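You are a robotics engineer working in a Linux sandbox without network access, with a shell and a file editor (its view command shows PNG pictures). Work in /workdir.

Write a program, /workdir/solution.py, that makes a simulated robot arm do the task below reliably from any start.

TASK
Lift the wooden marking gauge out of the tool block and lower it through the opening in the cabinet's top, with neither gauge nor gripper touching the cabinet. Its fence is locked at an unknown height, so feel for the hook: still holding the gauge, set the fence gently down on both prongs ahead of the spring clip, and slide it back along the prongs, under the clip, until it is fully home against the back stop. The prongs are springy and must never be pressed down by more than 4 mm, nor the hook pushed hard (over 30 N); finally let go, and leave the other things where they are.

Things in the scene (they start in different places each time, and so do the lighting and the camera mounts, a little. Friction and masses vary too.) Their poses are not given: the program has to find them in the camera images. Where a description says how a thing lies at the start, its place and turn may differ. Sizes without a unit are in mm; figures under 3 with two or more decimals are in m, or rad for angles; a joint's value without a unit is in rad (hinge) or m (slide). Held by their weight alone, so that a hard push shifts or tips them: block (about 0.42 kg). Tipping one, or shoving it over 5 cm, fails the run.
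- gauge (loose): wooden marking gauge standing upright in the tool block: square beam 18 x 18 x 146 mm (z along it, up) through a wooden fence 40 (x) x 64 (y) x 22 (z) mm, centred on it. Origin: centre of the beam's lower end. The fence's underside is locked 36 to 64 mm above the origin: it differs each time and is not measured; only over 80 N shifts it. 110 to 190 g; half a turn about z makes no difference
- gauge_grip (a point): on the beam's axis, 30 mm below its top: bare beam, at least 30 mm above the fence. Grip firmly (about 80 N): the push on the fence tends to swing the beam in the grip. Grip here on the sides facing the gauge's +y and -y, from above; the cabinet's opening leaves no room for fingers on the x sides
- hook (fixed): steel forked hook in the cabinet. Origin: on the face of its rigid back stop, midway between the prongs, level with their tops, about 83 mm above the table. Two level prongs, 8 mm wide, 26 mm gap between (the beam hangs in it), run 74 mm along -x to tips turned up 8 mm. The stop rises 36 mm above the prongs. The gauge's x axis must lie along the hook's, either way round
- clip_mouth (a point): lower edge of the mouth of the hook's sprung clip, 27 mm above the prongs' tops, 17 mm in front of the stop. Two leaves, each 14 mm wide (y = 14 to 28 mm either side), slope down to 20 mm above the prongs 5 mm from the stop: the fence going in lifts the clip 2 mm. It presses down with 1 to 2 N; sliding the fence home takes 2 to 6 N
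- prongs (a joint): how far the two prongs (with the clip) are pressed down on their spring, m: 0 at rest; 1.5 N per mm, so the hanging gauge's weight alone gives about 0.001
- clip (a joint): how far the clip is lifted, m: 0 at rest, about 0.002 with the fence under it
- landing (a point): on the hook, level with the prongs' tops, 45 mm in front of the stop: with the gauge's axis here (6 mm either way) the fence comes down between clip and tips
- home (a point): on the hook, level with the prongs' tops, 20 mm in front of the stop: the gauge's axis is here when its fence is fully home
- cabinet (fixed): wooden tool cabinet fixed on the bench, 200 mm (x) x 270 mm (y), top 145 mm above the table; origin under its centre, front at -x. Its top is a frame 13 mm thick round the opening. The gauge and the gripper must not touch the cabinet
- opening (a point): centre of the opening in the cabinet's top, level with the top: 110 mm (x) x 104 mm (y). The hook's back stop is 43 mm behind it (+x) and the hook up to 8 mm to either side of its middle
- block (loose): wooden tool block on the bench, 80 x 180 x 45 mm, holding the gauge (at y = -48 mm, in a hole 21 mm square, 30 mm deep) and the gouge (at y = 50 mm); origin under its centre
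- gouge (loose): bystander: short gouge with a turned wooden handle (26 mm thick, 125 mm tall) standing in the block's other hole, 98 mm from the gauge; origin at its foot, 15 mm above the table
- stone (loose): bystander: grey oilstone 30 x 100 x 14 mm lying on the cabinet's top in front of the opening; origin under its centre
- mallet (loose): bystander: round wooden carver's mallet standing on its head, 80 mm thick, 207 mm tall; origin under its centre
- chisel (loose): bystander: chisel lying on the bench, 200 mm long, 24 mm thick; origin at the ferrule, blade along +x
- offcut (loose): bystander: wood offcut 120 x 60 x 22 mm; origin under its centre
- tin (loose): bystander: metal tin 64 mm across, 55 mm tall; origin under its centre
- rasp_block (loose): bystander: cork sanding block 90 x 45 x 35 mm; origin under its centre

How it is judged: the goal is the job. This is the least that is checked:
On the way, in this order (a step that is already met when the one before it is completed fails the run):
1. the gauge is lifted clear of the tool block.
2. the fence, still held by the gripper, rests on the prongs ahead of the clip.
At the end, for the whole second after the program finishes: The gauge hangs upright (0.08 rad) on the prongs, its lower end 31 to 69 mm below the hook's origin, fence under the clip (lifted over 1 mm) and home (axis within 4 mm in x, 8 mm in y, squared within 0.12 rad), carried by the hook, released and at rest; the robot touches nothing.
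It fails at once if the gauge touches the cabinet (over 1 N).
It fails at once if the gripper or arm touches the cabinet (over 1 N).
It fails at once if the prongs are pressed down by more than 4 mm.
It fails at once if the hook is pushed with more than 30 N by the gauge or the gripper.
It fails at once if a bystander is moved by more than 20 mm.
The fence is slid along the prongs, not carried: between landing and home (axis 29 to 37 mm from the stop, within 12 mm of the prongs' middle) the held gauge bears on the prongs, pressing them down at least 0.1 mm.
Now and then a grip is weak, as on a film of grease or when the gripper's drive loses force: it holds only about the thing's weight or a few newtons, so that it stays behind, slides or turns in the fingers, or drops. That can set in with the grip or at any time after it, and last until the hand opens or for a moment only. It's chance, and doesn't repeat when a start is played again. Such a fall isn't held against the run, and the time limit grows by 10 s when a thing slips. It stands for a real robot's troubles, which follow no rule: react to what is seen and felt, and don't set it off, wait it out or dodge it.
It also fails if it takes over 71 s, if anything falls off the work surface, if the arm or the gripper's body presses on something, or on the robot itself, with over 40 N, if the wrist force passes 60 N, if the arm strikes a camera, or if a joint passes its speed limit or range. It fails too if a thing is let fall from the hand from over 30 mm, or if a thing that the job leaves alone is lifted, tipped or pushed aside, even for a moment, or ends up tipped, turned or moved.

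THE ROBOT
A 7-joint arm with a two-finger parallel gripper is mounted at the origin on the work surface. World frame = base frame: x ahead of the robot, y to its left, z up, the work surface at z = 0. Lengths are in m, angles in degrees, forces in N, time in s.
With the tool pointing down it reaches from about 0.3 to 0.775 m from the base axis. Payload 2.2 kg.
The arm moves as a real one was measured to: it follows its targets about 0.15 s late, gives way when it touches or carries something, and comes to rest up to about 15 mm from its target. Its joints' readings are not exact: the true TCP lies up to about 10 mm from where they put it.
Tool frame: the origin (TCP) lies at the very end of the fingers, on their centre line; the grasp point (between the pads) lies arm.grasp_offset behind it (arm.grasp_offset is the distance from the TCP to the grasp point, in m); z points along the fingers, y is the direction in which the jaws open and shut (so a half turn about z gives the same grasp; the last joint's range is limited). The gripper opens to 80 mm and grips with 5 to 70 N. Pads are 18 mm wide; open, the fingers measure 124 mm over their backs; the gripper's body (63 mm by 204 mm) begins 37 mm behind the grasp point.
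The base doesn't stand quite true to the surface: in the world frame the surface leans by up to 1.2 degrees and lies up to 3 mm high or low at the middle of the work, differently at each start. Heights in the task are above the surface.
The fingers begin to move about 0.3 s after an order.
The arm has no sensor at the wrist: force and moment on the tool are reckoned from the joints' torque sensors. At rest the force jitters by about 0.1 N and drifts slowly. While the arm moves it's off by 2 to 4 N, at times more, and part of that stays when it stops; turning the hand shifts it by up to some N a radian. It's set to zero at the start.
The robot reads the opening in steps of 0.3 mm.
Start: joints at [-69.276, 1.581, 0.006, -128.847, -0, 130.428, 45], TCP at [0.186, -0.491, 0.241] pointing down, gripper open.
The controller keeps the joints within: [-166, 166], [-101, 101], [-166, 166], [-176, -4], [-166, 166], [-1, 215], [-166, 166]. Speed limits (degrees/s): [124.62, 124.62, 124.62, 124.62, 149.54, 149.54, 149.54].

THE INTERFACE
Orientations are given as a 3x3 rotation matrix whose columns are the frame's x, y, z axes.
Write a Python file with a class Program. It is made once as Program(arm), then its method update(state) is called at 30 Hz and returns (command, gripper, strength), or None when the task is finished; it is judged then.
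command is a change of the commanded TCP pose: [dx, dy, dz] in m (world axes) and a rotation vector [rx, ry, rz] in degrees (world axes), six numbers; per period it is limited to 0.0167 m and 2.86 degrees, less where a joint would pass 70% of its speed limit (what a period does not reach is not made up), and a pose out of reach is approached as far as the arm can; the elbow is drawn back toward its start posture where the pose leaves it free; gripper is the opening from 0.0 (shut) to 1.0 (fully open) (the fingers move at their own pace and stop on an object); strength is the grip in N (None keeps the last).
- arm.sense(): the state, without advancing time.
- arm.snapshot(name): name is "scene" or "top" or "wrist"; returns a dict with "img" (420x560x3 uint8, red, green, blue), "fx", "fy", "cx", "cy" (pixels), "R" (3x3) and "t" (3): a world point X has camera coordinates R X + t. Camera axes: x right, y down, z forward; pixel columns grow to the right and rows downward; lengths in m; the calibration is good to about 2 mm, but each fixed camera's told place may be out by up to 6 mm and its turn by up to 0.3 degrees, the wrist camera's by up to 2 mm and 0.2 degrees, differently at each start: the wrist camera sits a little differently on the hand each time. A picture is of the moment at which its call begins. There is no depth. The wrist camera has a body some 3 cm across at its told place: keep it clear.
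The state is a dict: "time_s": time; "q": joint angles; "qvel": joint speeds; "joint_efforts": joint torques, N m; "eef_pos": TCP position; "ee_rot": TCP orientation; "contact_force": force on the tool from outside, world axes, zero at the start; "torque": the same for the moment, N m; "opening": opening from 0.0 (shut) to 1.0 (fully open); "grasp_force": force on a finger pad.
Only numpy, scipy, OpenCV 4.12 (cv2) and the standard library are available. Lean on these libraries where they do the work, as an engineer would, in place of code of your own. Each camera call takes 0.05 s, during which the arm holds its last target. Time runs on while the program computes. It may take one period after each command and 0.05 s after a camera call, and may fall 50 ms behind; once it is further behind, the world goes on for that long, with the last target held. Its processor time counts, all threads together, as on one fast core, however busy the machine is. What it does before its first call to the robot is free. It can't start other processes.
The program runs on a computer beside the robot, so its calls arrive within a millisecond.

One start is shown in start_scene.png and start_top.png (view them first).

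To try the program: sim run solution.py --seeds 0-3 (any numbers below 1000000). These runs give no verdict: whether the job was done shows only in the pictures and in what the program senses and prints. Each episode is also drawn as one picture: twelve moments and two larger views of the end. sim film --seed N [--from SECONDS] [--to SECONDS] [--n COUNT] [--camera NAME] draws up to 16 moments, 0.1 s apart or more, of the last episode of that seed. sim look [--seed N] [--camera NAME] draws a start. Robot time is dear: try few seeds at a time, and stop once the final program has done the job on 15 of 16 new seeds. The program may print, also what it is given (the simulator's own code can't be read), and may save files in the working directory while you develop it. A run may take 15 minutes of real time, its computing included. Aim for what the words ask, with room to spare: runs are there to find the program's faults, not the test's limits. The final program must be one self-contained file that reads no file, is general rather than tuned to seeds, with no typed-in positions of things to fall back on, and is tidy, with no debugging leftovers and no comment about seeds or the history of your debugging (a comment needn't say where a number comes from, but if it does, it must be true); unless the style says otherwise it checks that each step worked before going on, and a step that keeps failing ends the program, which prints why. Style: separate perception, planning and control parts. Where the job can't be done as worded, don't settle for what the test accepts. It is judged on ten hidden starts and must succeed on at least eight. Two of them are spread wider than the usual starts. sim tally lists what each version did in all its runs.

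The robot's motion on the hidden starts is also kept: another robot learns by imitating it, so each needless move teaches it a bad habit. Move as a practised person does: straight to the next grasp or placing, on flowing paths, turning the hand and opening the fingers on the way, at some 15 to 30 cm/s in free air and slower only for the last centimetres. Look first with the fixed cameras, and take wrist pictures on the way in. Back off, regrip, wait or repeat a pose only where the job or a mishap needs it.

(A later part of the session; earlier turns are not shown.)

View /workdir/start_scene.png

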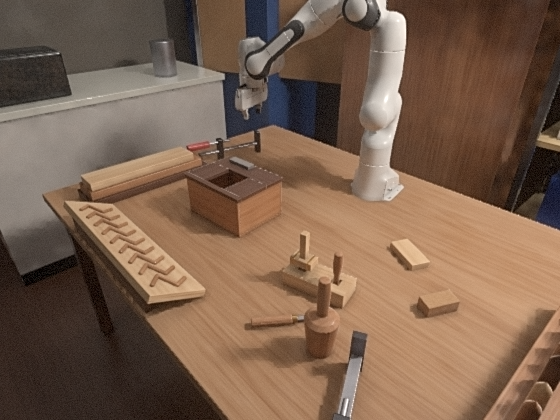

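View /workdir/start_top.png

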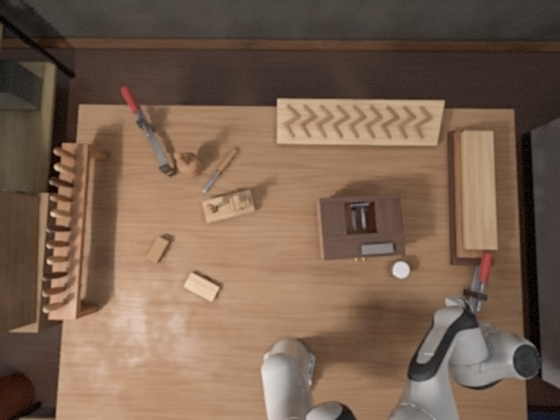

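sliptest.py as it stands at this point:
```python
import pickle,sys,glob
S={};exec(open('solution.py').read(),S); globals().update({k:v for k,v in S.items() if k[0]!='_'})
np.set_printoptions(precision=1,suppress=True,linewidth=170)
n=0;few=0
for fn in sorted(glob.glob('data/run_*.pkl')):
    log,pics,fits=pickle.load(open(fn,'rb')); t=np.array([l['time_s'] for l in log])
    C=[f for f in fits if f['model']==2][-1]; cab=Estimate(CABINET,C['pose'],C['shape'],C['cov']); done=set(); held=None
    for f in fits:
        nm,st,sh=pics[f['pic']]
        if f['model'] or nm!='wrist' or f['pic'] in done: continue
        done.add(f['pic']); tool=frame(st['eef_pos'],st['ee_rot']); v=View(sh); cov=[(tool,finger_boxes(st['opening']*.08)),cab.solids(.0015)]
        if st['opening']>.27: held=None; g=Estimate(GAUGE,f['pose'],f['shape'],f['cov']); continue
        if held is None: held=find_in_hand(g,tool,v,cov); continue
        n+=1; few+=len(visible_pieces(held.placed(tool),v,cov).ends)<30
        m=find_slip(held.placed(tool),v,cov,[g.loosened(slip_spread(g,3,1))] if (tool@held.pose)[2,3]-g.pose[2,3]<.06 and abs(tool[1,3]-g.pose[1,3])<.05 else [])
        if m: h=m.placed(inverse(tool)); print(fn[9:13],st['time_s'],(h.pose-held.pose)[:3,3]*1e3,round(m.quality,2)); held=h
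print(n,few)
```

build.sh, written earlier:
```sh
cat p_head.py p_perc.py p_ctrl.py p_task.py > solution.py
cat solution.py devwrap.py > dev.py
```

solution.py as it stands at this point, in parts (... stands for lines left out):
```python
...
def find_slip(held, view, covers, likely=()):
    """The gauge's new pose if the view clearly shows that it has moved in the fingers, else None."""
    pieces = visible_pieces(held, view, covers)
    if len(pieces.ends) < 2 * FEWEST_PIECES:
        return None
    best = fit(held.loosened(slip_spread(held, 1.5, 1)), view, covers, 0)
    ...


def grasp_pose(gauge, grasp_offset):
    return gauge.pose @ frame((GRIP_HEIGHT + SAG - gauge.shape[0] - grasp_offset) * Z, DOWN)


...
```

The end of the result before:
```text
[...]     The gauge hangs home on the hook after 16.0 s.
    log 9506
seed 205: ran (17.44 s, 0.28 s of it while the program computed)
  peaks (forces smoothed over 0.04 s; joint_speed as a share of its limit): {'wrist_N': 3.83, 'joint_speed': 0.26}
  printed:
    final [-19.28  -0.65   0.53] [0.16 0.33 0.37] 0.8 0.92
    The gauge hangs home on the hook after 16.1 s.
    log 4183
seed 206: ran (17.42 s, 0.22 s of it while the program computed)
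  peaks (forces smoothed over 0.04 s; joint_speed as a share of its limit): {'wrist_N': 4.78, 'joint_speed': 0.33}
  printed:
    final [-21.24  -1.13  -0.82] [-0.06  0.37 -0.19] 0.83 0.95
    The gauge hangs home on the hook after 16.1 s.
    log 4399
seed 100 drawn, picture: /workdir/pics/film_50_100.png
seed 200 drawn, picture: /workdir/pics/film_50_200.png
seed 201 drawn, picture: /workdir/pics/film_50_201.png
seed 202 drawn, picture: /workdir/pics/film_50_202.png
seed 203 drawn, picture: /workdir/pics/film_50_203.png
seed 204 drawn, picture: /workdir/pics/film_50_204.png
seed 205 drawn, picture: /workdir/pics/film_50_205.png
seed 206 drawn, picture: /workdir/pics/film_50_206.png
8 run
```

```bash
cd /workdir; python3 show.py 4399 12 17; cp pics/p0.png pics/p1.png; python3 show.py 0645 3 11 | grep ' G'; cp pics/p0.png pics/p2.png; python3 margins.py 5872 0645 8342 8760 6814 9506 4183 4399
```

View /workdir/pics/p1.png

View /workdir/pics/p2.png

View /workdir/pics/film_50_206.png

```text
12.70 G [-3.67 -0.27 54.28] [-0.05  0.95  0.03] [52.13] 0.79 
12.95 G [-3.69 -0.25 54.35] [-0.05  0.94  0.04] [52.14] 0.74 
16.07 C [ 594.6  -154.65  150.07] [-1.12 -1.5  -5.47] [ 0.5  -6.35  2.96] 0.80 [ 638.77 -166.34   92.36]
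16.07 G [ 617.55 -165.46   90.98] [-1.16 -1.13 -5.66] [52.15] 0.83 
3.35 G [607.47  94.66  67.24] [-0.74 -0.38 21.24] [43.78] 0.49 
3.60 G [607.16  93.32  67.31] [-1.12 -1.76 20.32] [43.12] 0.81 
3.85 G [606.6   93.1   67.32] [-1.09 -1.54 20.26] [43.05] 0.88 
4.10 G [606.36  93.7   66.89] [-1.05 -1.5  20.21] [42.84] 0.84 
4.35 G [605.67  94.28  67.13] [-1.02 -1.44 20.18] [43.79] 0.82 
5.33 G [-1.07 -1.69 63.64] [0.07 0.07 0.12] [43.79] 0.72 
5.88 G [-0.78 -1.69 63.09] [ 0.17 -0.09  0.16] [43.79] 0.71 
5.88 G [-0.72 -1.68 62.95] [ 0.17 -0.09  0.16] [43.79] 0.71 
5.88 G [-2.94 -3.45 68.53] [1.33 0.39 0.58] [44.06] 0.44 
6.23 G [-0.46 -1.67 62.86] [ 0.22 -0.52  0.2 ] [43.81] 0.82 
6.58 G [-0.69 -1.71 62.95] [ 0.18 -0.11  0.2 ] [43.79] 0.79 
6.93 G [-0.72 -1.68 62.96] [ 0.14 -0.08  0.2 ] [43.8] 0.74 
7.28 G [-1.34 -1.17 65.71] [ 0.13 -0.07  0.07] [43.82] 0.67 
7.28 G [-1.93 -1.47 67.26] [ 0.15 -0.31  0.11] [43.8] 0.63 
7.53 G [-0.39 -1.02 66.59] [ 0.08 -0.75  0.09] [43.71] 0.65 
7.53 G [-0.99 -1.36 68.47] [ 0.14 -0.86  0.08] [43.8] 0.59 
7.78 G [-0.11 -0.84 66.73] [ 0.12 -1.03  0.03] [43.73] 0.71 
7.78 G [-0.18 -0.87 66.9 ] [ 0.1  -1.13  0.03] [43.72] 0.70 
8.03 G [ 0.08 -0.72 66.28] [ 0.12 -1.03  0.06] [43.73] 0.77 
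8.28 G [ 0.13 -0.71 66.32] [ 0.11 -1.07  0.07] [43.73] 0.77 
8.53 G [ 0.09 -0.71 66.13] [ 0.1  -1.06  0.08] [43.75] 0.75 
8.78 G [ 0.22 -0.69 65.86] [ 0.11 -1.1   0.08] [43.75] 0.84 
9.03 G [ 0.31 -0.64 65.76] [ 0.09 -1.14  0.08] [43.76] 0.80 
9.28 G [ 0.36 -0.64 65.76] [ 0.11 -1.18  0.08] [43.76] 0.79 
9.53 G [ 0.35 -0.6  65.65] [ 0.16 -1.24  0.06] [43.76] 0.84 
5872 z0 -1.9 press max 1.9 window [1.4 1.8] y max 0.5 land x -45.0 end x -20.8 grip below top 30.1 held xy [-3.6 -0.2] h 61 hook [0.4 1.5 2.4] minq G 0.14 C 0.54 max defl rise 0.2
0645 z0 -1.4 press max 1.8 window [1.4 1.4] y max 1.5 land x -44.9 end x -20.3 grip below top 26.9 held xy [-0.4 -1. ] h 44 hook [0.4 0.4 1. ] minq G 0.22 C 0.70 max defl rise 0.2
8342 z0 -1.8 press max 1.9 window [1.2 1.9] y max 2.0 land x -44.8 end x -20.1 grip below top 30.9 held xy [-1.7 -0.1] h 36 hook [ 0.3  0.  -0.6] minq G 0.17 C 0.75 max defl rise 0.1
8760 z0 -1.2 press max 1.9 window [1.4 1.5] y max 1.7 land x -45.0 end x -19.7 grip below top 30.6 held xy [-2.9 -0.8] h 56 hook [ 0.6 -1.1  1.8] minq G 0.09 C 0.84 max defl rise 0.3
6814 z0 -0.1 press max 1.7 window [1.3 1.6] y max 0.9 land x -44.9 end x -19.3 grip below top 30.1 held xy [-2.9 -0.9] h 41 hook [0.2 6.  1.3] minq G 0.17 C 0.81 max defl rise 0.2
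9506 z0 -1.3 press max 1.9 window [1.4 1.8] y max 1.2 land x -45.0 end x -20.5 grip below top 30.3 held xy [-3.1 -0.6] h 51 hook [ 0.3 -5.1 -2.2] minq G 0.26 C 0.75 max defl rise 0.2
4183 z0 -0.1 press max 2.1 window [1.6 1.6] y max 1.4 land x -44.9 end x -19.8 grip below top 30.4 held xy [-1.3 -1.1] h 46 hook [ 0.2 -5.9  1. ] minq G 0.08 C 0.76 max defl rise 0.2
4399 z0 -2.0 press max 1.8 window [1.3 1.7] y max 1.5 land x -44.8 end x -20.8 grip below top 30.4 held xy [-3.9 -0.3] h 52 hook [ 0.5 -6.4  3. ] minq G 0.28 C 0.69 max defl rise 0.3
```

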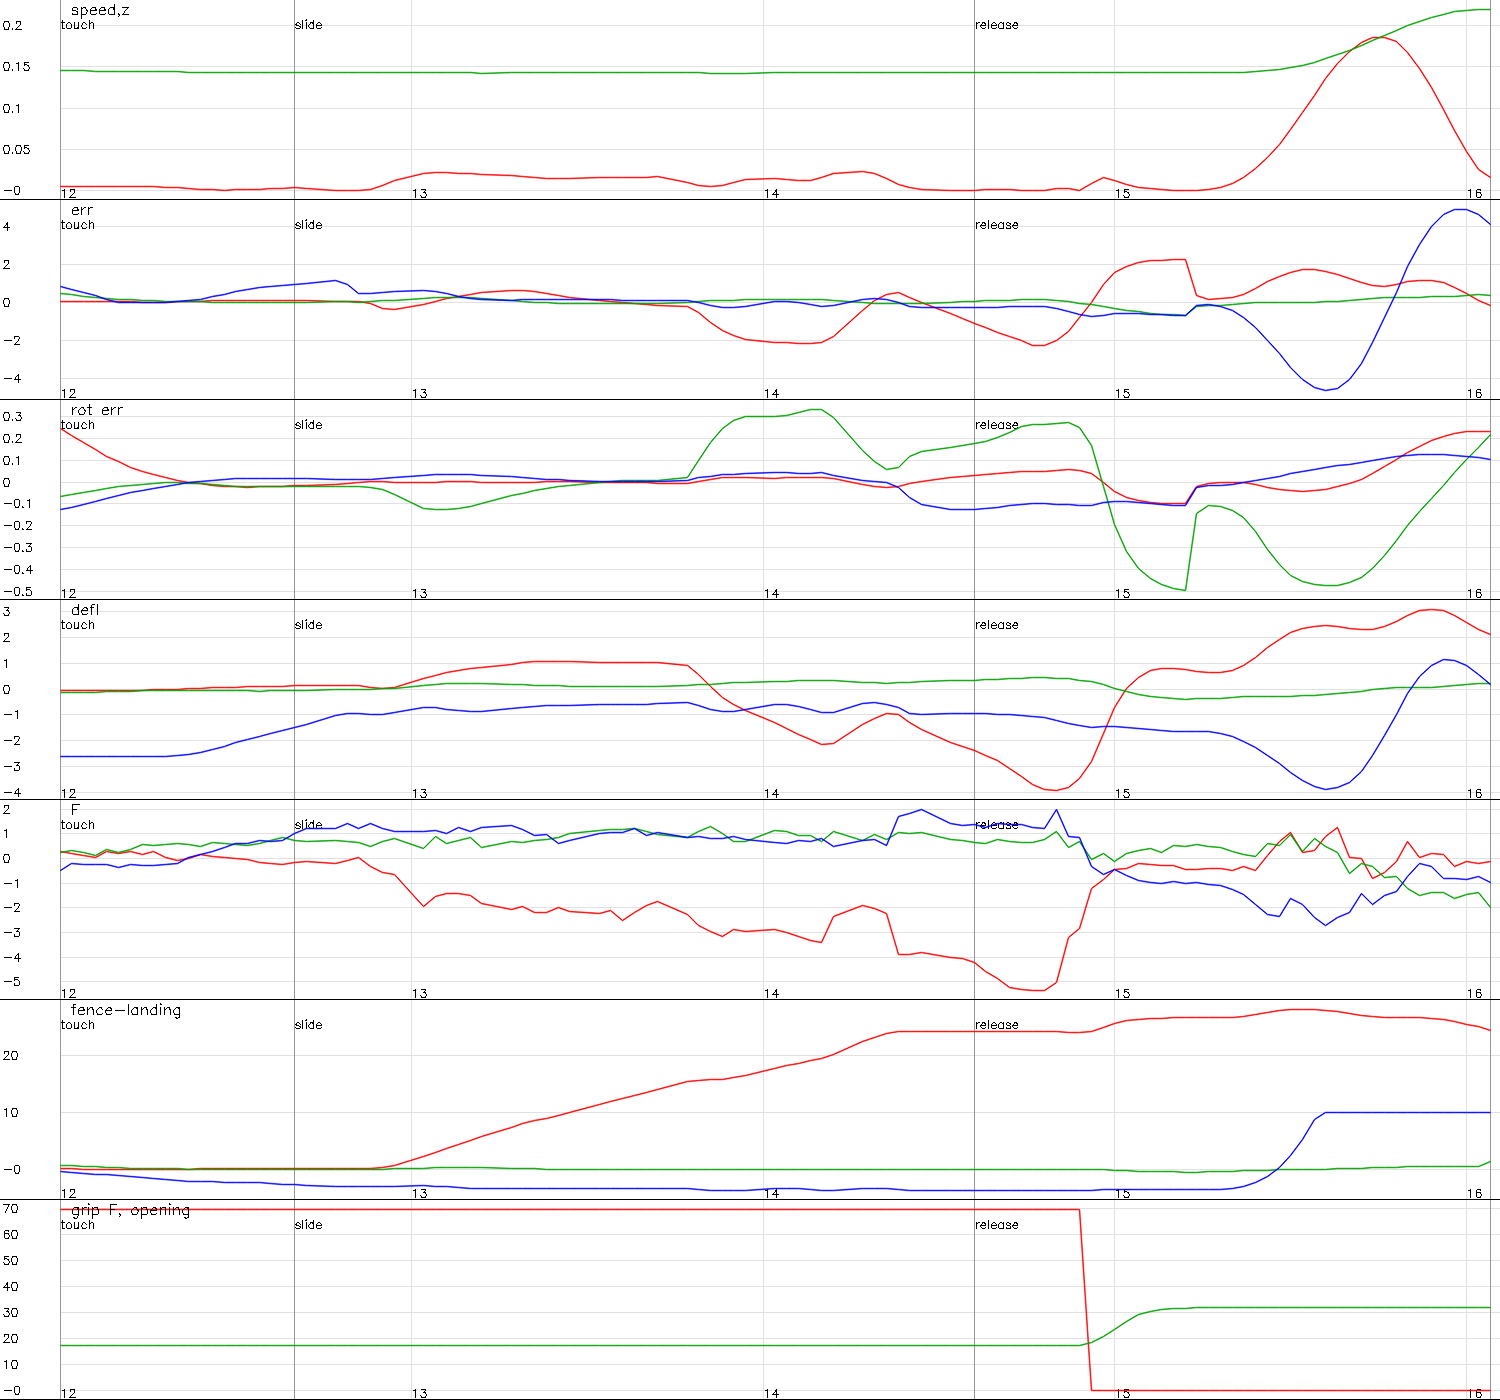

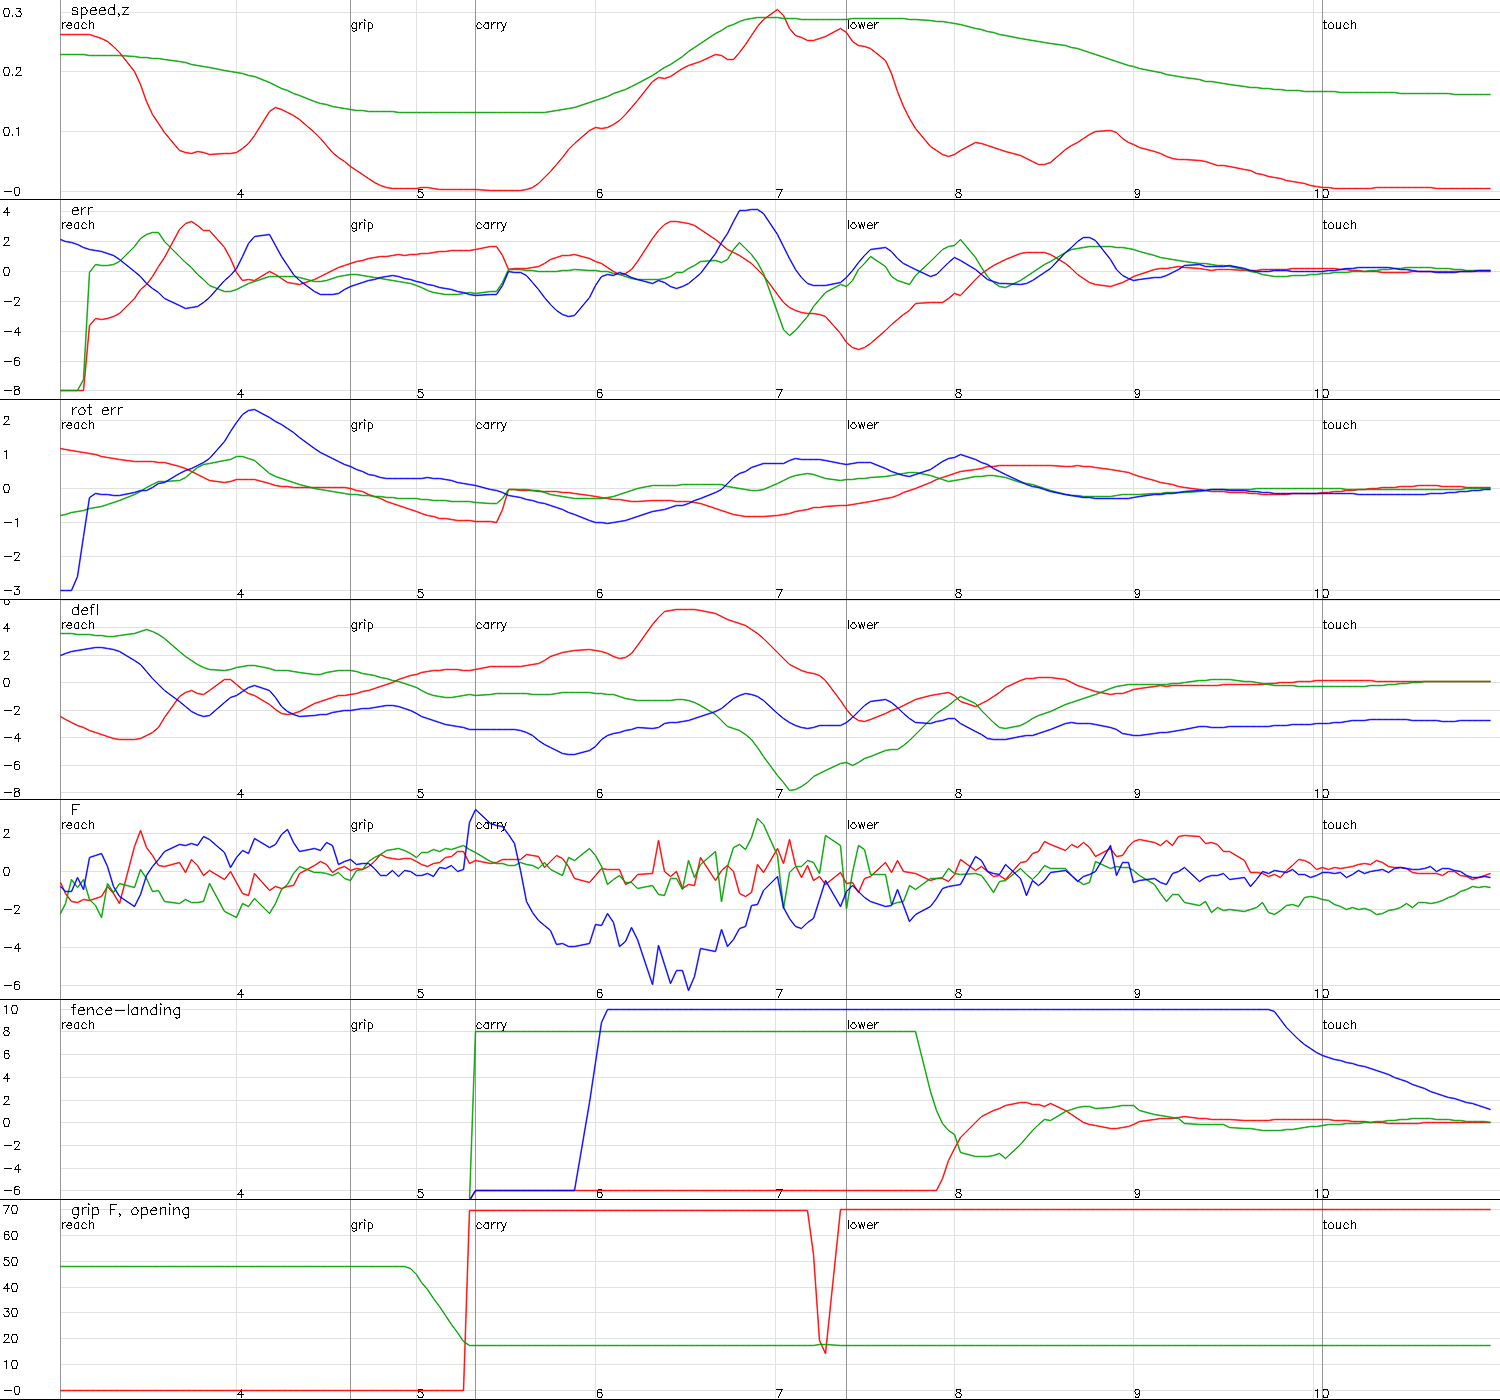

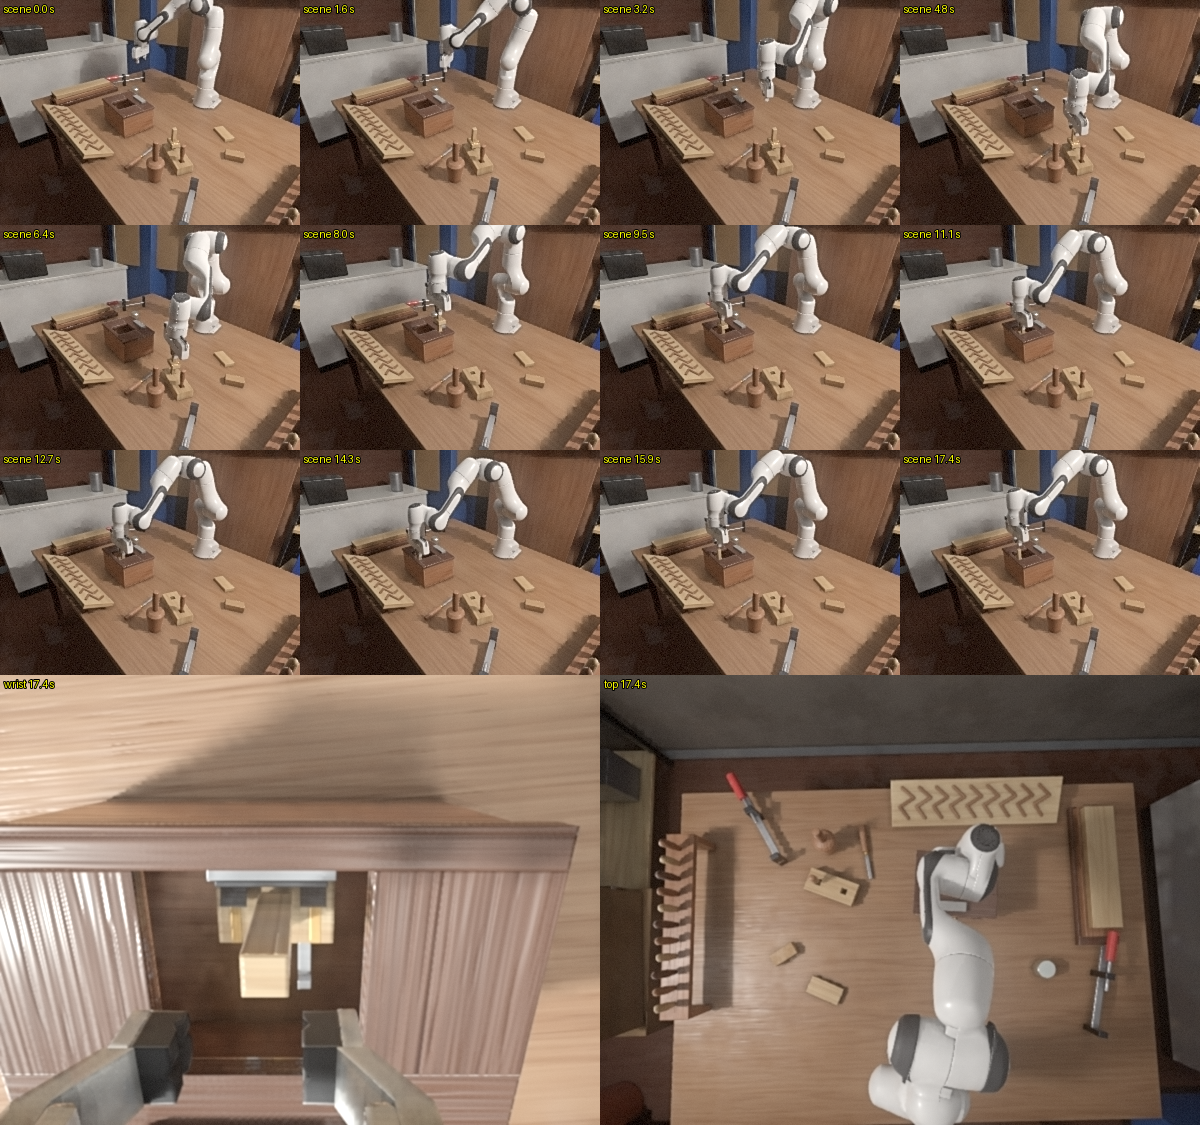

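```bash
cd /workdir; python3 - <<'E'
def sub(s,a,b):
    assert a in s,a
    return s.replace(a,b)
s=open('p_perc.py').read()
s=sub(s,"len(pieces.ends) < 2 * FEWEST_PIECES","len(pieces.ends) < 1.4 * FEWEST_PIECES")
open('p_perc.py','w').write(s)
s=open('p_ctrl.py').read()
import re
s=re.sub(r"SAG = .*\n","OVERRUN = np.array([1.3, 0, -2.2]) * MM  # where a descent tends to end, from its goal\n",s)
s=sub(s,"frame((GRIP_HEIGHT + SAG - gauge.shape[0] - grasp_offset) * Z, DOWN)","frame((GRIP_HEIGHT - gauge.shape[0] - grasp_offset) * Z - OVERRUN, DOWN)")
open('p_ctrl.py','w').write(s)
E
sh build.sh; python3 sliptest.py; sed -n '1,/^# -* task/p' solution.py; awk 'length>120' solution.py
```

```text
0645 7.5333 [0.7 0.7 2.9] 0.65
0916 9.5 [1.  0.5 1.1] 0.88
0916 9.7833 [0.7 0.  2.4] 0.84
0916 10.0667 [ 0.2  0.1 22.8] 0.94
0916 12.6167 [1.4 0.4 1.3] 0.9
2227 13.8917 [ 4.4 -0.3 -2.1] 0.71
3266 13.6083 [-0.9  0.4 -0.7] 0.59
5468 7.075 [ 0.4 -1.2 28. ] 0.8
5630 5.7 [-0.5 -0.2  6.5] 0.75
5630 6.0833 [-0.8 -1.4 22.9] 0.72
5630 6.4667 [ 5.4  2.4 -3.2] 0.71
5630 8.2833 [ -5.3  -1.2 -27.7] 0.8
5630 16.35 [-3.7 -0.  -0.9] 0.81
7971 8.4917 [0.3 0.7 4.1] 0.78
8355 5.9417 [ 0.1 -0.3  8.3] 0.67
8355 6.2917 [-0.8 -1.7 36.9] 0.79
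8355 7.0417 [ 5.6 -1.1 42.3] 0.54
8355 9.1917 [ -4.7   3.6 -87.4] 0.62
710 73
"""Take the marking gauge out of the tool block and hang it on the hook in the cabinet.

Perception  edge models fitted to the fixed cameras' and the wrist camera's pictures
Planning    tool poses and smooth timed paths
Control     a pose servo against lag and joint friction, and the sense of touch
Task        the steps, their checks and the answers to a slipping grip
"""
from collections import deque, namedtuple
from itertools import product

import cv2
import numpy as np
from scipy.ndimage import gaussian_filter1d
from scipy.spatial.transform import Rotation

cv2.setNumThreads(1)

MM = 1e-3
DEG = np.pi / 180
X, Y, Z = np.eye(3)

# Sizes of the things, m.
BEAM_WIDTH = 18 * MM
GRIP_HEIGHT = 116 * MM          # above the gauge's lower end
MID_FENCE = 50 * MM             # middle of the range in which the fence is locked
BLOCK_SIZE = np.array([80, 180, 45]) * MM
GAUGE_SEAT = np.array([0, -48, 15]) * MM    # in the block's frame
HOLE_DEPTH = 30 * MM
CABINET_HEIGHT = 145 * MM
TOP_SIZE = np.array([206, 270]) * MM        # with the overhang
TOP_CENTRE = -30 * MM                       # along x from the opening's centre
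OPENING_SIZE = np.array([110, 104]) * MM
STONE_HEIGHT = 14 * MM
HOOK_PLACE = np.array([43, 0, -62]) * MM    # from the opening's centre
LANDING = -45 * MM                          # the gauge's axis along the hook's x
HOME = -20 * MM
PRONG_STIFFNESS = 1500.0                    # N/m
OWN_PRESS = 1 * MM                          # how far the gauge's weight presses the prongs down


class Failure(Exception):
    """A step that cannot be made to work."""


def frame(position=(0, 0, 0), rotation=np.eye(3)):
    T = np.eye(4)
    T[:3, :3], T[:3, 3] = rotation, position
    return T


def turn(rotvec):
    return cv2.Rodrigues(np.asarray(rotvec, float))[0]


def rotvec(R):
    return Rotation.from_matrix(R).as_rotvec()


def apply(T, points):
    return points @ T[:3, :3].T + T[:3, 3]


def inverse(T):
    return frame(-T[:3, :3].T @ T[:3, 3], T[:3, :3].T)


def heading(T):
    return np.arctan2(T[1, 0], T[0, 0])


def facing_out(T):
    """T or its half turn, whichever has its x axis pointing ahead of the robot."""
    return T if T[0, 0] > 0 else T @ frame(rotation=turn(np.pi * Z))


# ------------------------------------------------------------------ perception

# Colour steps, as weights on the relative change of (red, green, blue) going out of a part.
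ANY = (0, 0, 0)
DARKER = (-1 / 3, -1 / 3, -1 / 3)
LIGHTER = (1 / 3, 1 / 3, 1 / 3)
OFF_BRASS = (0, -2, 2)
OFF_STEEL = (0.4, -0.3, -0.7)
OFF_CLIP = (1.2, 0, -0.9)
OFF_INSIDE = (0, -0.5, 1.0)
COLOUR_AXES = np.array([[1 / 3, 1 / 3, 1 / 3], [1.5, -1.5, 0], [0, 1.5, -1.5]], np.float32)

FEWEST_PIECES = 15
GOOD_FIT, SURE_FIT = 0.5, 0.72      # shares of a model's edge pieces that are found in a picture


class View:
    """A picture with its camera."""

    def __init__(self, shot):
        self.image = shot["img"].astype(np.float32) + 12
        self.K = np.array([[shot["fx"], 0, shot["cx"]], [0, shot["fy"], shot["cy"]], [0, 0, 1]])
        self.T = frame(shot["t"], shot["R"])
        self.eye = inverse(self.T)[:3, 3]

    def project(self, points):
        p = apply(self.T, points) @ self.K.T
        return p[..., :2] / np.maximum(p[..., 2:], 0.01)

    def sample(self, pixels):
        flat = pixels.reshape(len(pixels), -1, 2).astype(np.float32)
        colours = cv2.remap(self.image, flat, None, cv2.INTER_LINEAR, borderMode=cv2.BORDER_REPLICATE)
        return colours.reshape(*pixels.shape[:-1], 3)

    def contains(self, pixels):
        return np.all((pixels > 3) & (pixels < np.array(self.image.shape[1::-1]) - 4), axis=-1)


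# An edge has a colour step going `outward`. On a box, `outward` and `beside` are its two faces' normals.
Edge = namedtuple("Edge", "start end outward step count beside", defaults=[(0, 0, 0)])


class Model:
    """Edges and opaque boxes, linear in a few shape parameters. Described in mm."""

    def __init__(self, describe, shapes):
        def arrays(shape):
            edges, boxes = describe(*shape)
            pieces, styles = [], []
            for edge in edges:
                cuts = np.linspace(edge.start, edge.end, edge.count + 1)
                pieces += zip(0.9 * cuts[:-1] + 0.1 * cuts[1:], 0.1 * cuts[:-1] + 0.9 * cuts[1:])
                styles += [(edge.outward, edge.beside, edge.step)] * edge.count
            return np.array(pieces), np.array(boxes, float), np.array(styles, float)

        pieces, boxes, styles = arrays(np.zeros(shapes))
        changed = [arrays(unit) for unit in np.eye(shapes)]
        self.pieces, self.boxes = pieces * MM, boxes * MM
        self.piece_rates = np.stack([c[0] - pieces for c in changed], axis=-1)
        self.box_rates = np.stack([c[1] - boxes for c in changed], axis=-1)
        self.outward, self.beside, self.steps = styles.transpose(1, 0, 2)
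        self.rim = (self.steps == OFF_INSIDE).all(1) & (pieces[:, 0, 2] == 0)


def rectangle(xs, ys, z, counts, step=ANY, face=(0, 0, 0)):
    """The four edges of a level rectangle, which may be a box's face."""
    return ([Edge((xs[0], y, z), (xs[1], y, z), s * Y, step, counts[0], face) for y, s in zip(ys, (-1, 1))]
            + [Edge((x, ys[0], z), (x, ys[1], z), s * X, step, counts[1], face) for x, s in zip(xs, (-1, 1))])


def uprights(xs, ys, zs, count):
    return [Edge((x, y, zs[0]), (x, y, zs[1]), sx * X, ANY, count, sy * Y)
            for (x, sx), (y, sy) in product(zip(xs, (-1, 1)), zip(ys, (-1, 1)))]


def describe_gauge(fence):
    """Origin: middle of the fence's underside, which lies `fence` above the lower end."""
    top, beam = 146 - fence, (-9, 9)
    edges = (rectangle((-20, 20), (-32, 32), 22, (3, 5), face=Z)
             + rectangle((-20, 20), (-32, 32), 0, (3, 5), face=-Z)
             + rectangle(beam, beam, top, (3, 3), face=Z)
             + rectangle(beam, beam, 22, (2, 2), face=Z)
             + rectangle(beam, beam, -fence, (3, 3), face=-Z)
             + uprights(beam, beam, (22, top), 8)
             + uprights(beam, beam, (-fence, 0), 4))
    for side, (y, outward) in product((-1, 1), ((19, -Y), (25, Y))):
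        edges.append(Edge((-20, side * y, 22), (20, side * y, 22), side * outward, OFF_BRASS, 4))
        edges += [Edge((x, side * y, 0), (x, side * y, 22), side * outward, OFF_BRASS, 1) for x in (-20, 20)]
    return edges, [((-20, -32, 0), (20, 32, 22)), ((-9, -9, -fence), (9, 9, top))]


def describe_block(fence):
    """The block with the gauge's upper part and the gouge standing in it."""
    edges = (rectangle((-40, 40), (-90, 90), 45, (3, 7))
             + rectangle((-40, 40), (-90, 90), 0, (2, 3))
             + rectangle((-10.5, 10.5), (39.5, 60.5), 45, (1, 1), LIGHTER)
             + rectangle((-9, 9), (-57, -39), 161, (1, 1))
             + uprights((-9, 9), (-57, -39), (101, 161), 2)
             + uprights((-40, 40), (-90, 90), (0, 45), 1))
    boxes = [((-40, -90, 0), (40, 90, 45)), ((-9, -57, 15), (9, -39, 161)),
             ((-20, -80, 15 + fence), (20, -16, 37 + fence)), ((-11, 39, 70), (11, 61, 140))]
    return edges, boxes


def describe_cabinet(dx, dy, dz):
    """Origin: centre of the opening. The hook is shifted by (dx, dy, dz) from its usual place."""
    hook = [Edge((0, -32, 36), (0, 32, 36), -X, DARKER, 5)]                         # the stop's top
    for s in (-1, 1):
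        hook += [Edge((0, s * 32, 36), (6, s * 32, 36), s * Y, OFF_STEEL, 1),
                 Edge((-20, s * 13, 0), (-70, s * 13, 0), -s * Y, OFF_STEEL, 5),    # a prong
                 Edge((-20, s * 21, 0), (-70, s * 21, 0), s * Y, OFF_STEEL, 5),
                 Edge((-79.5, s * 13, 8), (-79.5, s * 21, 8), -X, OFF_STEEL, 2),
                 Edge((-16, s * 21, 28), (-16, s * 28, 28), -X, OFF_CLIP, 2),       # a leaf of the clip
                 Edge((-17, s * 28, 28), (-7, s * 28, 22), s * Y, OFF_CLIP, 2)]
    at = HOOK_PLACE / MM + (dx, dy, dz)
    edges = ([edge._replace(start=at + edge.start, end=at + edge.end) for edge in hook]
             + rectangle((-55, 55), (-52, 52), 0, (6, 6), OFF_INSIDE)
             + rectangle((-55, 55), (-52, 52), -13, (6, 6), OFF_INSIDE)
             + rectangle((-133.5, 74.5), (-135, 135), 0, (4, 6)))
    boxes = [((-133, -135, -13), (-55, 135, 0)), ((55, -135, -13), (73, 135, 0)),
             ((-55, -135, -13), (55, -52, 0)), ((-55, 52, -13), (55, 135, 0)),
             (at + (0, -32, 0), at + (6, 32, 36)), (at + (-4, -30, 22), at + (0, 30, 33)),
             (at + (-15, -27, 22), at + (0, -14, 26)), (at + (-15, 14, 22), at + (0, 27, 26))]
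    return edges, boxes


GAUGE = Model(describe_gauge, 1)
BLOCK = Model(describe_block, 1)
CABINET = Model(describe_cabinet, 3)


def finger_boxes(opening):
    """What the fingers hide, in the tool frame."""
    inner = opening / 2 + 1.5 * MM
    boxes = [((-10 * MM, inner, -22 * MM), (10 * MM, inner + 15 * MM, 1 * MM)),
             ((-13 * MM, inner + 4 * MM, -60 * MM), (13 * MM, inner + 28 * MM, -18 * MM))]
    return np.array(boxes + [np.sort(np.array(b) * (1, -1, 1), axis=0) for b in boxes])


def hidden(points, eye, T, boxes):
    """Which points lie behind any of the boxes, which are given in frame T."""
    back = inverse(T)
    eye = apply(back, eye)
    rays = (apply(back, points) - eye)[:, None] + 1e-12
    a, b = (boxes[:, 0] + 0.2 * MM - eye) / rays, (boxes[:, 1] - 0.2 * MM - eye) / rays
    enter, leave = np.minimum(a, b).max(-1), np.maximum(a, b).min(-1)
    return np.any((enter < leave) & (enter < 1) & (leave > 0), axis=1)


class Estimate:
    """A model's pose and shape, with the covariance of (shift, turn, shape) in the model's axes."""

    def __init__(self, model, pose, shape, covariance, quality=0.0):
        self.model, self.pose, self.shape = model, pose, np.array(shape, float)
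        self.covariance, self.quality = covariance, quality

    def moved(self, change):
        pose = self.pose @ frame(change[:3], turn(change[3:6]))
        return Estimate(self.model, pose, self.shape + change[6:], self.covariance)

    def loosened(self, extra):
        return Estimate(self.model, self.pose, self.shape, self.covariance + extra, self.quality)

    def unseen(self):
        return Estimate(self.model, self.pose, self.shape, self.covariance)

    def placed(self, T):
        """The same estimate in another frame."""
        return Estimate(self.model, T @ self.pose, self.shape, self.covariance, self.quality)

    def solids(self, margin=0.0):
        return self.pose, self.model.boxes + self.model.box_rates @ self.shape + [[-margin], [margin]]


def spread(shift, angles, shape):
    """A covariance from standard deviations in mm, degrees and mm."""
    return np.diag(np.r_[np.multiply(shift, MM), np.multiply(angles, DEG), np.multiply(shape, MM)] ** 2)


Pieces = namedtuple("Pieces", "ends normals steps jacobian")


def visible_pieces(estimate, view, covers):
    """The edge pieces that the view shows, and how far they move across per unit of change."""
    model, pose = estimate.model, estimate.pose
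    local = model.pieces + model.piece_rates @ estimate.shape
    world = apply(pose, local)
    ends = view.project(world)
    length = np.linalg.norm(ends[:, 1] - ends[:, 0], axis=1)
    seen = view.contains(ends).all(1) & (length > 2)
    to_eye = apply(inverse(pose), view.eye) - local[:, 0]
    to_eye /= np.linalg.norm(to_eye, axis=1, keepdims=True)
    facing = (to_eye * model.outward).sum(1)
    # The opening's upper rim borders on the cabinet's inside only where its wall is turned away.
    seen &= ~model.rim | (facing > 0)
    # A crease beside a face that is seen almost edge-on cannot be told from that face's outline.
    narrowest = np.minimum(facing, (to_eye * model.beside).sum(1))
    seen &= (narrowest <= 0) | (narrowest > 0.14)
    for T, boxes in (estimate.solids(), *covers):
        seen &= ~hidden(world.reshape(-1, 3), view.eye, T, boxes).reshape(-1, 2).any(1)
    ends, middle = ends[seen], local[seen].mean(1)
    normals = (ends[:, 1] - ends[:, 0])[:, ::-1] * (1, -1) / length[seen, None]
    near = view.project(apply(pose, middle[:, None] + 1e-5 * np.vstack([np.zeros(3), np.eye(3)])))
    rate = np.einsum("nkp,np->nk", near[:, 1:] - near[:, :1], normals) / 1e-5
    sign = np.where((rate * model.outward[seen]).sum(1) < 0, -1, 1)[:, None]
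    rate, normals = rate * sign, normals * sign
    shape_rate = np.einsum("nk,nks->ns", rate, model.piece_rates[seen].mean(1))
    return Pieces(ends, normals, model.steps[seen], np.hstack([rate, np.cross(middle, rate), shape_rate]))


def edge_profiles(view, pieces, reach, blur):
    """Strength of the expected colour step at each pixel across each piece."""
    along = np.linspace(pieces.ends[:, 0], pieces.ends[:, 1], 6, axis=1)
    across = np.arange(-reach, reach + 1)[:, None] * pieces.normals[:, None]
    colour = view.sample(along[:, :, None] + across[:, None]).mean(1)
    slope = gaussian_filter1d(colour, blur, axis=1, order=1, mode="nearest") * np.hypot(blur, 1)
    slope /= gaussian_filter1d(colour, 3, axis=1, mode="nearest")
    signed = np.maximum(np.einsum("nsc,nc->ns", slope, pieces.steps), 0)
    return np.where(pieces.steps.any(1)[:, None], signed, np.linalg.norm(slope @ COLOUR_AXES.T, axis=2))


def saturate(strength):
    return strength ** 2 / (strength ** 2 + 0.055 ** 2)


def coarse_matches(view, pieces, covariance, count):
    """The best changes on a grid along the three ways in which the picture is least certain."""
    root = np.linalg.cholesky(covariance)
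    rows = np.arange(len(pieces.ends))
    _, sizes, ways = np.linalg.svd(pieces.jacobian @ root / np.sqrt(len(rows)), full_matrices=False)
    axes = [np.linspace(-3, 3, 2 * min(int(2 * size), most) + 1) * (size > 0.5)
            for size, most in zip(sizes, (20, 16, 4))]
    grid = np.stack(np.meshgrid(*axes), axis=-1).reshape(-1, 3)
    grid = grid[np.linalg.norm(grid, axis=1) <= 3.01]
    changes = grid @ (root @ ways[:3].T).T
    shifts = changes @ pieces.jacobian.T
    reach = int(min(np.abs(shifts).max(), 90)) + 6
    strength = gaussian_filter1d(saturate(edge_profiles(view, pieces, reach, 2.0)), 1.0, axis=1)
    index = np.clip(np.rint(shifts).astype(int) + reach, 0, 2 * reach)
    score = strength[rows, index].sum(1) - 0.25 * (grid ** 2).sum(1)
    matches = []
    while len(matches) < count and np.isfinite(score.max()):
        best = np.argmax(score)
        matches.append(changes[best])
        score[np.linalg.norm((grid - grid[best]) * sizes[:3], axis=1) < 2.5] = -np.inf
< truncated lines 340-433 >
... fit(above.loosened(spread((5, 5, 3), (0.3, 0.3, 1), [0])), scene)
        support = aside.quality + fit(gauge_in(aside), scene).quality + fit(gauge_in(above), top, tries=2).quality
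        rated.append((score + support, above))
    score, block = max(rated, key=lambda r: r[0])
    if score < 1.8:
        raise Failure("the tool block is not in the pictures")
    return Estimate(BLOCK, block.pose, [MID_FENCE], spread((11, 11, 6), (0.8, 0.8, 2), [8]))


def fence_spread(height):
    """Doubt about the fence's height on the beam (mm): a higher fence raises the gauge's frame."""
    raised = np.array([0, 0, 1, 0, 0, 0, 1]) * height * MM
    return np.outer(raised, raised)


def gauge_in(block):
    """Where the gauge is expected, given the block."""
    covariance = spread((2, 2, 1), (0.8, 0.8, 2), [0.3]) + fence_spread(8)
    covariance[:6, :6] += block.covariance[:6, :6]
    return Estimate(GAUGE, facing_out(block.pose @ frame(GAUGE_SEAT + block.shape[0] * Z)), block.shape, covariance)


def follow(last, drift, search, view, covers):
    """Track an estimate into a new view, or search afresh until some view has made it sure.

    The result carries the best quality of its track. If nothing is found it is the last estimate.
    """
    best = fit(last.loosened(drift), view, covers, 4) if last.quality else last
    if best.quality > GOOD_FIT:
        best.quality = max(best.quality, last.quality)
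    if best.quality < SURE_FIT:
        fresh = fit(search(), view, covers, 4)
        if fresh.quality > max(best.quality + 0.05, last.quality - 0.1):
            best = fresh
    return best if best.quality > GOOD_FIT else last


def follow_gauge(gauge, block, view, covers):
    drift = spread((1.2, 1.2, 1), (0.12, 0.12, 0.5), [3.5]) + fence_spread(1.5)
    return follow(gauge, drift, lambda: gauge_in(fit(block, view, covers, 4)), view, covers)


def follow_cabinet(cabinet, first_sight, view, covers):
    drift = spread((1, 1, 0.6), (0.15, 0.15, 0.15), (0.01, 0.6, 0.4))
    return follow(cabinet, drift, lambda: first_sight, view, covers)


def hook_pose(cabinet):
    return cabinet.pose @ frame(HOOK_PLACE + cabinet.shape)


def gauge_on(cabinet, fence, along, lean):
    """A gauge expected on the prongs near `along`, leaning by about `lean` degrees at most."""
    pose = hook_pose(cabinet) @ frame((along, 0, -OWN_PRESS))
    return Estimate(GAUGE, facing_out(pose), [fence], spread((7, 2, 1.5), (0.3, lean, 0.3 + lean), [0.3]))


def find_on_hook(cabinet, fence, along, view, covers):
    """The released gauge: flat where it was left, else flat anywhere on the prongs, else askew."""
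    fits = []
    for x, lean in ((along, 0.5), ((LANDING + HOME) / 2, 0.5), (LANDING, 5)):
        fits.append(fit(gauge_on(cabinet, fence, x, lean), view, covers + [cabinet.solids(1 * MM)]))
        if fits[-1].quality > SURE_FIT:
            break
    return max(fits, key=lambda e: e.quality)


def find_in_hand(gauge, tool, view, covers):
    """The gauge just gripped, in the tool frame. The pads have squared it and centred it between them."""
    x, _, z = apply(inverse(tool), gauge.pose[:3, 3])
    swing = rotvec(DOWN @ tool[:3, :3].T @ gauge.pose[:3, :3])[1]
    guess = Estimate(GAUGE, tool @ frame((x, 0, z), DOWN @ turn(swing * Y)), gauge.shape,
                     spread((1, 1.5, 0.7), (0.2, 0.6, 0.3), [0.3]))
    return fit(guess, view, covers).placed(inverse(tool))


def slip_spread(held, slide, swing):
    """How a gauge may move between the pads: along the beam (mm) and about the pads (degrees)."""
    about_pads = np.array([held.shape[0] - GRIP_HEIGHT, 0, 0, 0, 1, 0, 0]) * swing * DEG
    return spread((0.2 * slide, 0.2, slide), (0.1, 0.1, 0.1), [0.01]) + np.outer(about_pads, about_pads)


def find_slip(held, view, covers, likely=()):
    """The gauge's new pose if the view clearly shows that it has moved in the fingers, else None."""
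    pieces = visible_pieces(held, view, covers)
    if len(pieces.ends) < 1.4 * FEWEST_PIECES:
        return None
    best = fit(held.loosened(slip_spread(held, 1.5, 1)), view, covers, 0)
    if best.quality < SURE_FIT:
        others = [fit(guess, view, covers) for guess in (held.loosened(slip_spread(held, 8, 5)), *likely)]
        other = max(others, key=lambda e: e.quality)
        best = other if other.quality > best.quality + 0.25 else best
    change = inverse(held.pose) @ best.pose
    change = np.r_[change[:3, 3], rotvec(change[:3, :3]), best.shape - held.shape]
    shift = np.sqrt(np.mean((pieces.jacobian @ change) ** 2))
    return best if best.quality > GOOD_FIT and shift > 1.8 else None


# -------------------------------------------------------------------- planning

DOWN = np.diag([1.0, -1.0, -1.0])       # the tool pointing down, its camera toward +x
CRUISE = 0.27                           # m/s
OVERRUN = np.array([1.3, 0, -2.2]) * MM  # where a descent tends to end, from its goal
NEAREST = 0.36                          # paths keep this far from the base axis


def to_vector(T):
    """A downward tool pose as (x, y, z, tilt x, tilt y, yaw), so that moves can be added up."""
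    yaw = heading(T)
    return np.r_[T[:3, 3], rotvec(T[:3, :3] @ (turn(yaw * Z) @ DOWN).T)[:2], yaw]


def to_frame(vector):
    return frame(vector[:3], turn([*vector[3:5], 0]) @ turn(vector[5] * Z) @ DOWN)


def grasp_pose(gauge, grasp_offset):
    return gauge.pose @ frame((GRIP_HEIGHT - gauge.shape[0] - grasp_offset) * Z - OVERRUN, DOWN)


def carrying_pose(support, offset, held):
    """The tool pose that puts the held fence's underside at an offset in the support's frame."""
    return facing_out(support @ frame(offset)) @ inverse(held.pose)


def lower_end(gauge_pose, fence):
    return apply(gauge_pose, -fence * Z)


class Stroke:
    """One smooth move: speeding up for `ramp` seconds, cruising, and slowing down again."""

    def __init__(self, start, change, duration, ramp, bow=0.0):
        self.start, self.change, self.bow = start, change, bow
        self.duration, self.ramp = duration, min(ramp, duration / 2)
        self.end = start + duration

    def at(self, time):
        def ramped(t):
            u = np.clip(t / self.ramp, 0, 1)
            return self.ramp * (u - np.sin(np.pi * u) / np.pi) / 2 + max(t - self.ramp, 0)

        t, cruise_end = time - self.start, self.duration - self.ramp
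        done = (ramped(t) - ramped(t - cruise_end)) / cruise_end
        return done * self.change + 4 * done * (1 - done) * self.bow


class Path:
    """The reference pose: a sum of overlapping strokes, plus a steered creep for guarded moves."""

    def __init__(self, pose, time):
        self.base, self.time, self.strokes = to_vector(pose), time, []
        self.creep, self.velocity = np.zeros(3), np.zeros(3)

    def advance(self, time):
        dt, self.time = time - self.time, time
        self.velocity += (self.creep - self.velocity) * (1 - np.exp(-dt / 0.06))
        self.base[:3] += self.velocity * dt

    def at(self, time):
        crept = np.r_[self.velocity * (time - self.time), 0, 0, 0]
        return self.base + crept + sum(s.at(time) for s in self.strokes)

    def goal(self):
        return self.base + sum(s.change for s in self.strokes)

    def remaining(self):
        return max([s.end - self.time for s in self.strokes] + [0])

    def rest_at(self, vector):
        self.base, self.strokes = vector.copy(), []
        self.creep, self.velocity = np.zeros(3), np.zeros(3)

    def brake(self):
        """Give up the planned strokes and coast to a stop."""
        velocity = (self.at(self.time) - self.at(self.time - 0.01))[:3] / 0.01
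        self.rest_at(self.at(self.time))
        self.velocity = velocity

    def steer(self, direction, room, top_speed, end_speed=0.0):
        """Creep along a direction, slowing to the end speed within the room that is left."""
        speed = self.velocity @ direction
        allowed = np.sqrt(end_speed ** 2 + 2 * 0.07 * max(room - 0.12 * speed, 0))
        self.creep = direction * min(allowed, top_speed, speed + 0.025)

    def add(self, change, speed, ramp, delay=0.0, bow=0.0):
        self.base = self.base + sum(s.change for s in self.strokes if s.end <= self.time)
        self.strokes = [s for s in self.strokes if s.end > self.time]
        cruising = max(np.linalg.norm(change[:3]) / speed, np.linalg.norm(change[3:]) / (50 * DEG), ramp)
        self.strokes.append(Stroke(self.time + delay, change, cruising + ramp, ramp, bow))
        return self.strokes[-1]

    def go(self, pose, speed, ramp, delay=0.0):
        """Add a stroke from the present goal to the pose, bowed outward if it would graze the base."""
        start, end = self.goal(), to_vector(pose)
        middle = (start[:2] + end[:2]) / 2
        nearest = np.linalg.norm(np.linspace(start[:2], end[:2], 20), axis=1).min()
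        lack = min(NEAREST, np.linalg.norm(start[:2]), np.linalg.norm(end[:2])) - nearest
        bow = np.r_[middle / np.linalg.norm(middle) * max(lack, 0), np.zeros(4)]
        return self.add(end - start, speed, ramp, delay, bow)

    def correct(self, pose, free=None):
        """Shift the goal to the pose, except along the free direction."""
        change = to_vector(pose) - self.goal()
        if free is not None:
            change[:3] -= free * (free @ change[:3])
        self.add(change, 0.08, 0.2)

    def put_off(self, stroke, is_clear):
        """Delay a stroke until the whole path passes the test."""
        for _ in range(40):
            times = self.time + np.arange(0, self.remaining(), 0.06)
            if is_clear(np.array([self.at(t)[:3] for t in times])):
                return
            stroke.start += 0.07
            stroke.end += 0.07


def clear_of_cabinet(cabinet, points, radius, margin):
    """Whether all points, with a radius round them, stay beside the cabinet or above its stone."""
    local = apply(inverse(cabinet.pose), points)
    beside = (np.abs(local[:, :2] - (TOP_CENTRE, 0)) > TOP_SIZE / 2 + radius).any(1)
    return np.all(beside | (local[:, 2] > STONE_HEIGHT + margin))


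# --------------------------------------------------------------------- control

PERIOD = 1 / 30
SNAPSHOT_TIME = 0.05
STEP_LIMIT = (0.0165, 2.8 * DEG)
FULL_OPENING = 80 * MM
LINKS = ((0, 0.333, 0), (0, 0, -90), (0, 0.316, 90), (0.0825, 0, 90),
         (-0.0825, 0.384, -90), (0, 0, 90), (0.088, 0, 90))     # a, d, alpha of each joint
FLANGE = 0.112                                                  # behind the TCP


def jacobian(joints, point):
    T, columns = np.eye(4), []
    for (a, d, alpha), angle in zip(LINKS, joints):
        T = T @ frame(a * X, turn(alpha * DEG * X)) @ frame(d * Z, turn(angle * DEG * Z))
        columns.append(np.r_[np.cross(T[:3, 2], point - T[:3, 3]), T[:3, 2]])
    return np.array(columns).T


class Servo:
    """Makes the soft, lagging arm follow the path.

    Friction of the shoulder, elbow and wrist is fed forward. A model of the lag tells where the
    tool should then be; the rest is deflection by load and contact, and is taken off the command.
    """

    DELAY, FREQUENCY, DAMPING = 0.08, 12.0, 0.5
    JOINT_SPRINGS = np.diag([40, 30, 50, 25, 35, 25, 10])
    FLANGE_SPRINGS = np.diag([1200, 1200, 1200, 15, 15, 15])
    FRICTION = np.array([0, 1.7, 0, 1.5, 0, 0.75, 0])

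    def __init__(self, pose, time):
        self.command, self.time = to_vector(pose), time
        self.reference = self.command.copy()
        self.sent = deque([(time, self.command)])
        self.expected, self.expected_rate = self.command.copy(), np.zeros(6)
        self.deflection, self.offset = np.zeros(6), np.zeros(6)
        self.directions, self.lead = np.zeros(7), np.zeros(6)
        self.stiff = True           # whether deflection is made up for
        self.most_push = np.inf     # upward deflection beyond which the arm gives way

    def observe(self, pose, joints, time):
        steps = int((time - self.time) / 0.004) + 1
        dt = (time - self.time) / steps
        for _ in range(steps):
            self.time += dt
            while len(self.sent) > 1 and self.sent[1][0] <= self.time - self.DELAY:
                self.sent.popleft()
            pull = self.FREQUENCY * (self.sent[0][1] - self.expected) - 2 * self.DAMPING * self.expected_rate
            self.expected_rate += self.FREQUENCY * pull * dt
            self.expected += self.expected_rate * dt
        self.deflection = to_vector(pose) - self.expected
        if self.stiff:
            settling = np.interp(np.linalg.norm(self.expected_rate[:3]), (0.05, 0.2), (0.12, 0.5))
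            self.offset += (self.deflection - self.offset) * (1 - np.exp(-PERIOD / settling))
            limit = np.repeat((25 * MM, 5 * DEG), 3)
            self.offset = np.clip(self.offset, -limit, limit)
            self.offset[2] = min(self.offset[2], self.most_push)
        self.at_tool = jacobian(joints, pose[:3, 3])
        at_flange = jacobian(joints, apply(pose, -FLANGE * Z))
        self.springs = self.JOINT_SPRINGS + at_flange.T @ self.FLANGE_SPRINGS @ at_flange

    def accept(self, pose):
        """Take the pose that the tool has come to as the reference, without moving it."""
        change = to_vector(pose) - self.reference
        self.reference, self.offset = to_vector(pose), self.offset + change
        self.stiff, self.most_push = True, np.inf

    def step(self, reference, time):
        travel = np.linalg.pinv(self.at_tool) @ (reference - self.reference)
        self.reference = reference
        self.directions = np.clip(self.directions + travel / (0.08 * DEG), -1, 1)
        lead = self.at_tool @ np.linalg.solve(self.springs, self.FRICTION * self.directions)
        self.lead += 0.6 * (lead - self.lead)
        change = reference - self.offset + self.lead - self.command
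        excess = max(np.linalg.norm(change[:3]) / STEP_LIMIT[0], np.linalg.norm(change[3:]) / STEP_LIMIT[1], 1)
        before = to_frame(self.command)
        self.command = self.command + change / excess
        after = to_frame(self.command)
        self.sent.append((time, self.command - self.lead))
        return np.r_[after[:3, 3] - before[:3, 3], rotvec(after[:3, :3] @ before[:3, :3].T) / DEG]


class Touch:
    """The load under the fence in a slow descent, from the force reading and the arm's deflection.

    Both wander as the arm moves, so each is compared with what it was a little higher up.
    """

    ARM_STIFFNESS = 1300.0

    def __init__(self):
        self.heights, self.loads = [], []

    def load(self, height, force, deflection):
        self.heights.append(height)
        self.loads.append(0.3 * force + 0.7 * self.ARM_STIFFNESS * deflection)
        above = np.array(self.heights) - height
        free = np.array(self.loads)[(above > 1.2 * MM) & (above < 2.7 * MM)]
        return np.mean(self.loads[-2:]) - np.median(free) if len(free) > 2 else 0.0


# ------------------------------------------------------------------------ task
```

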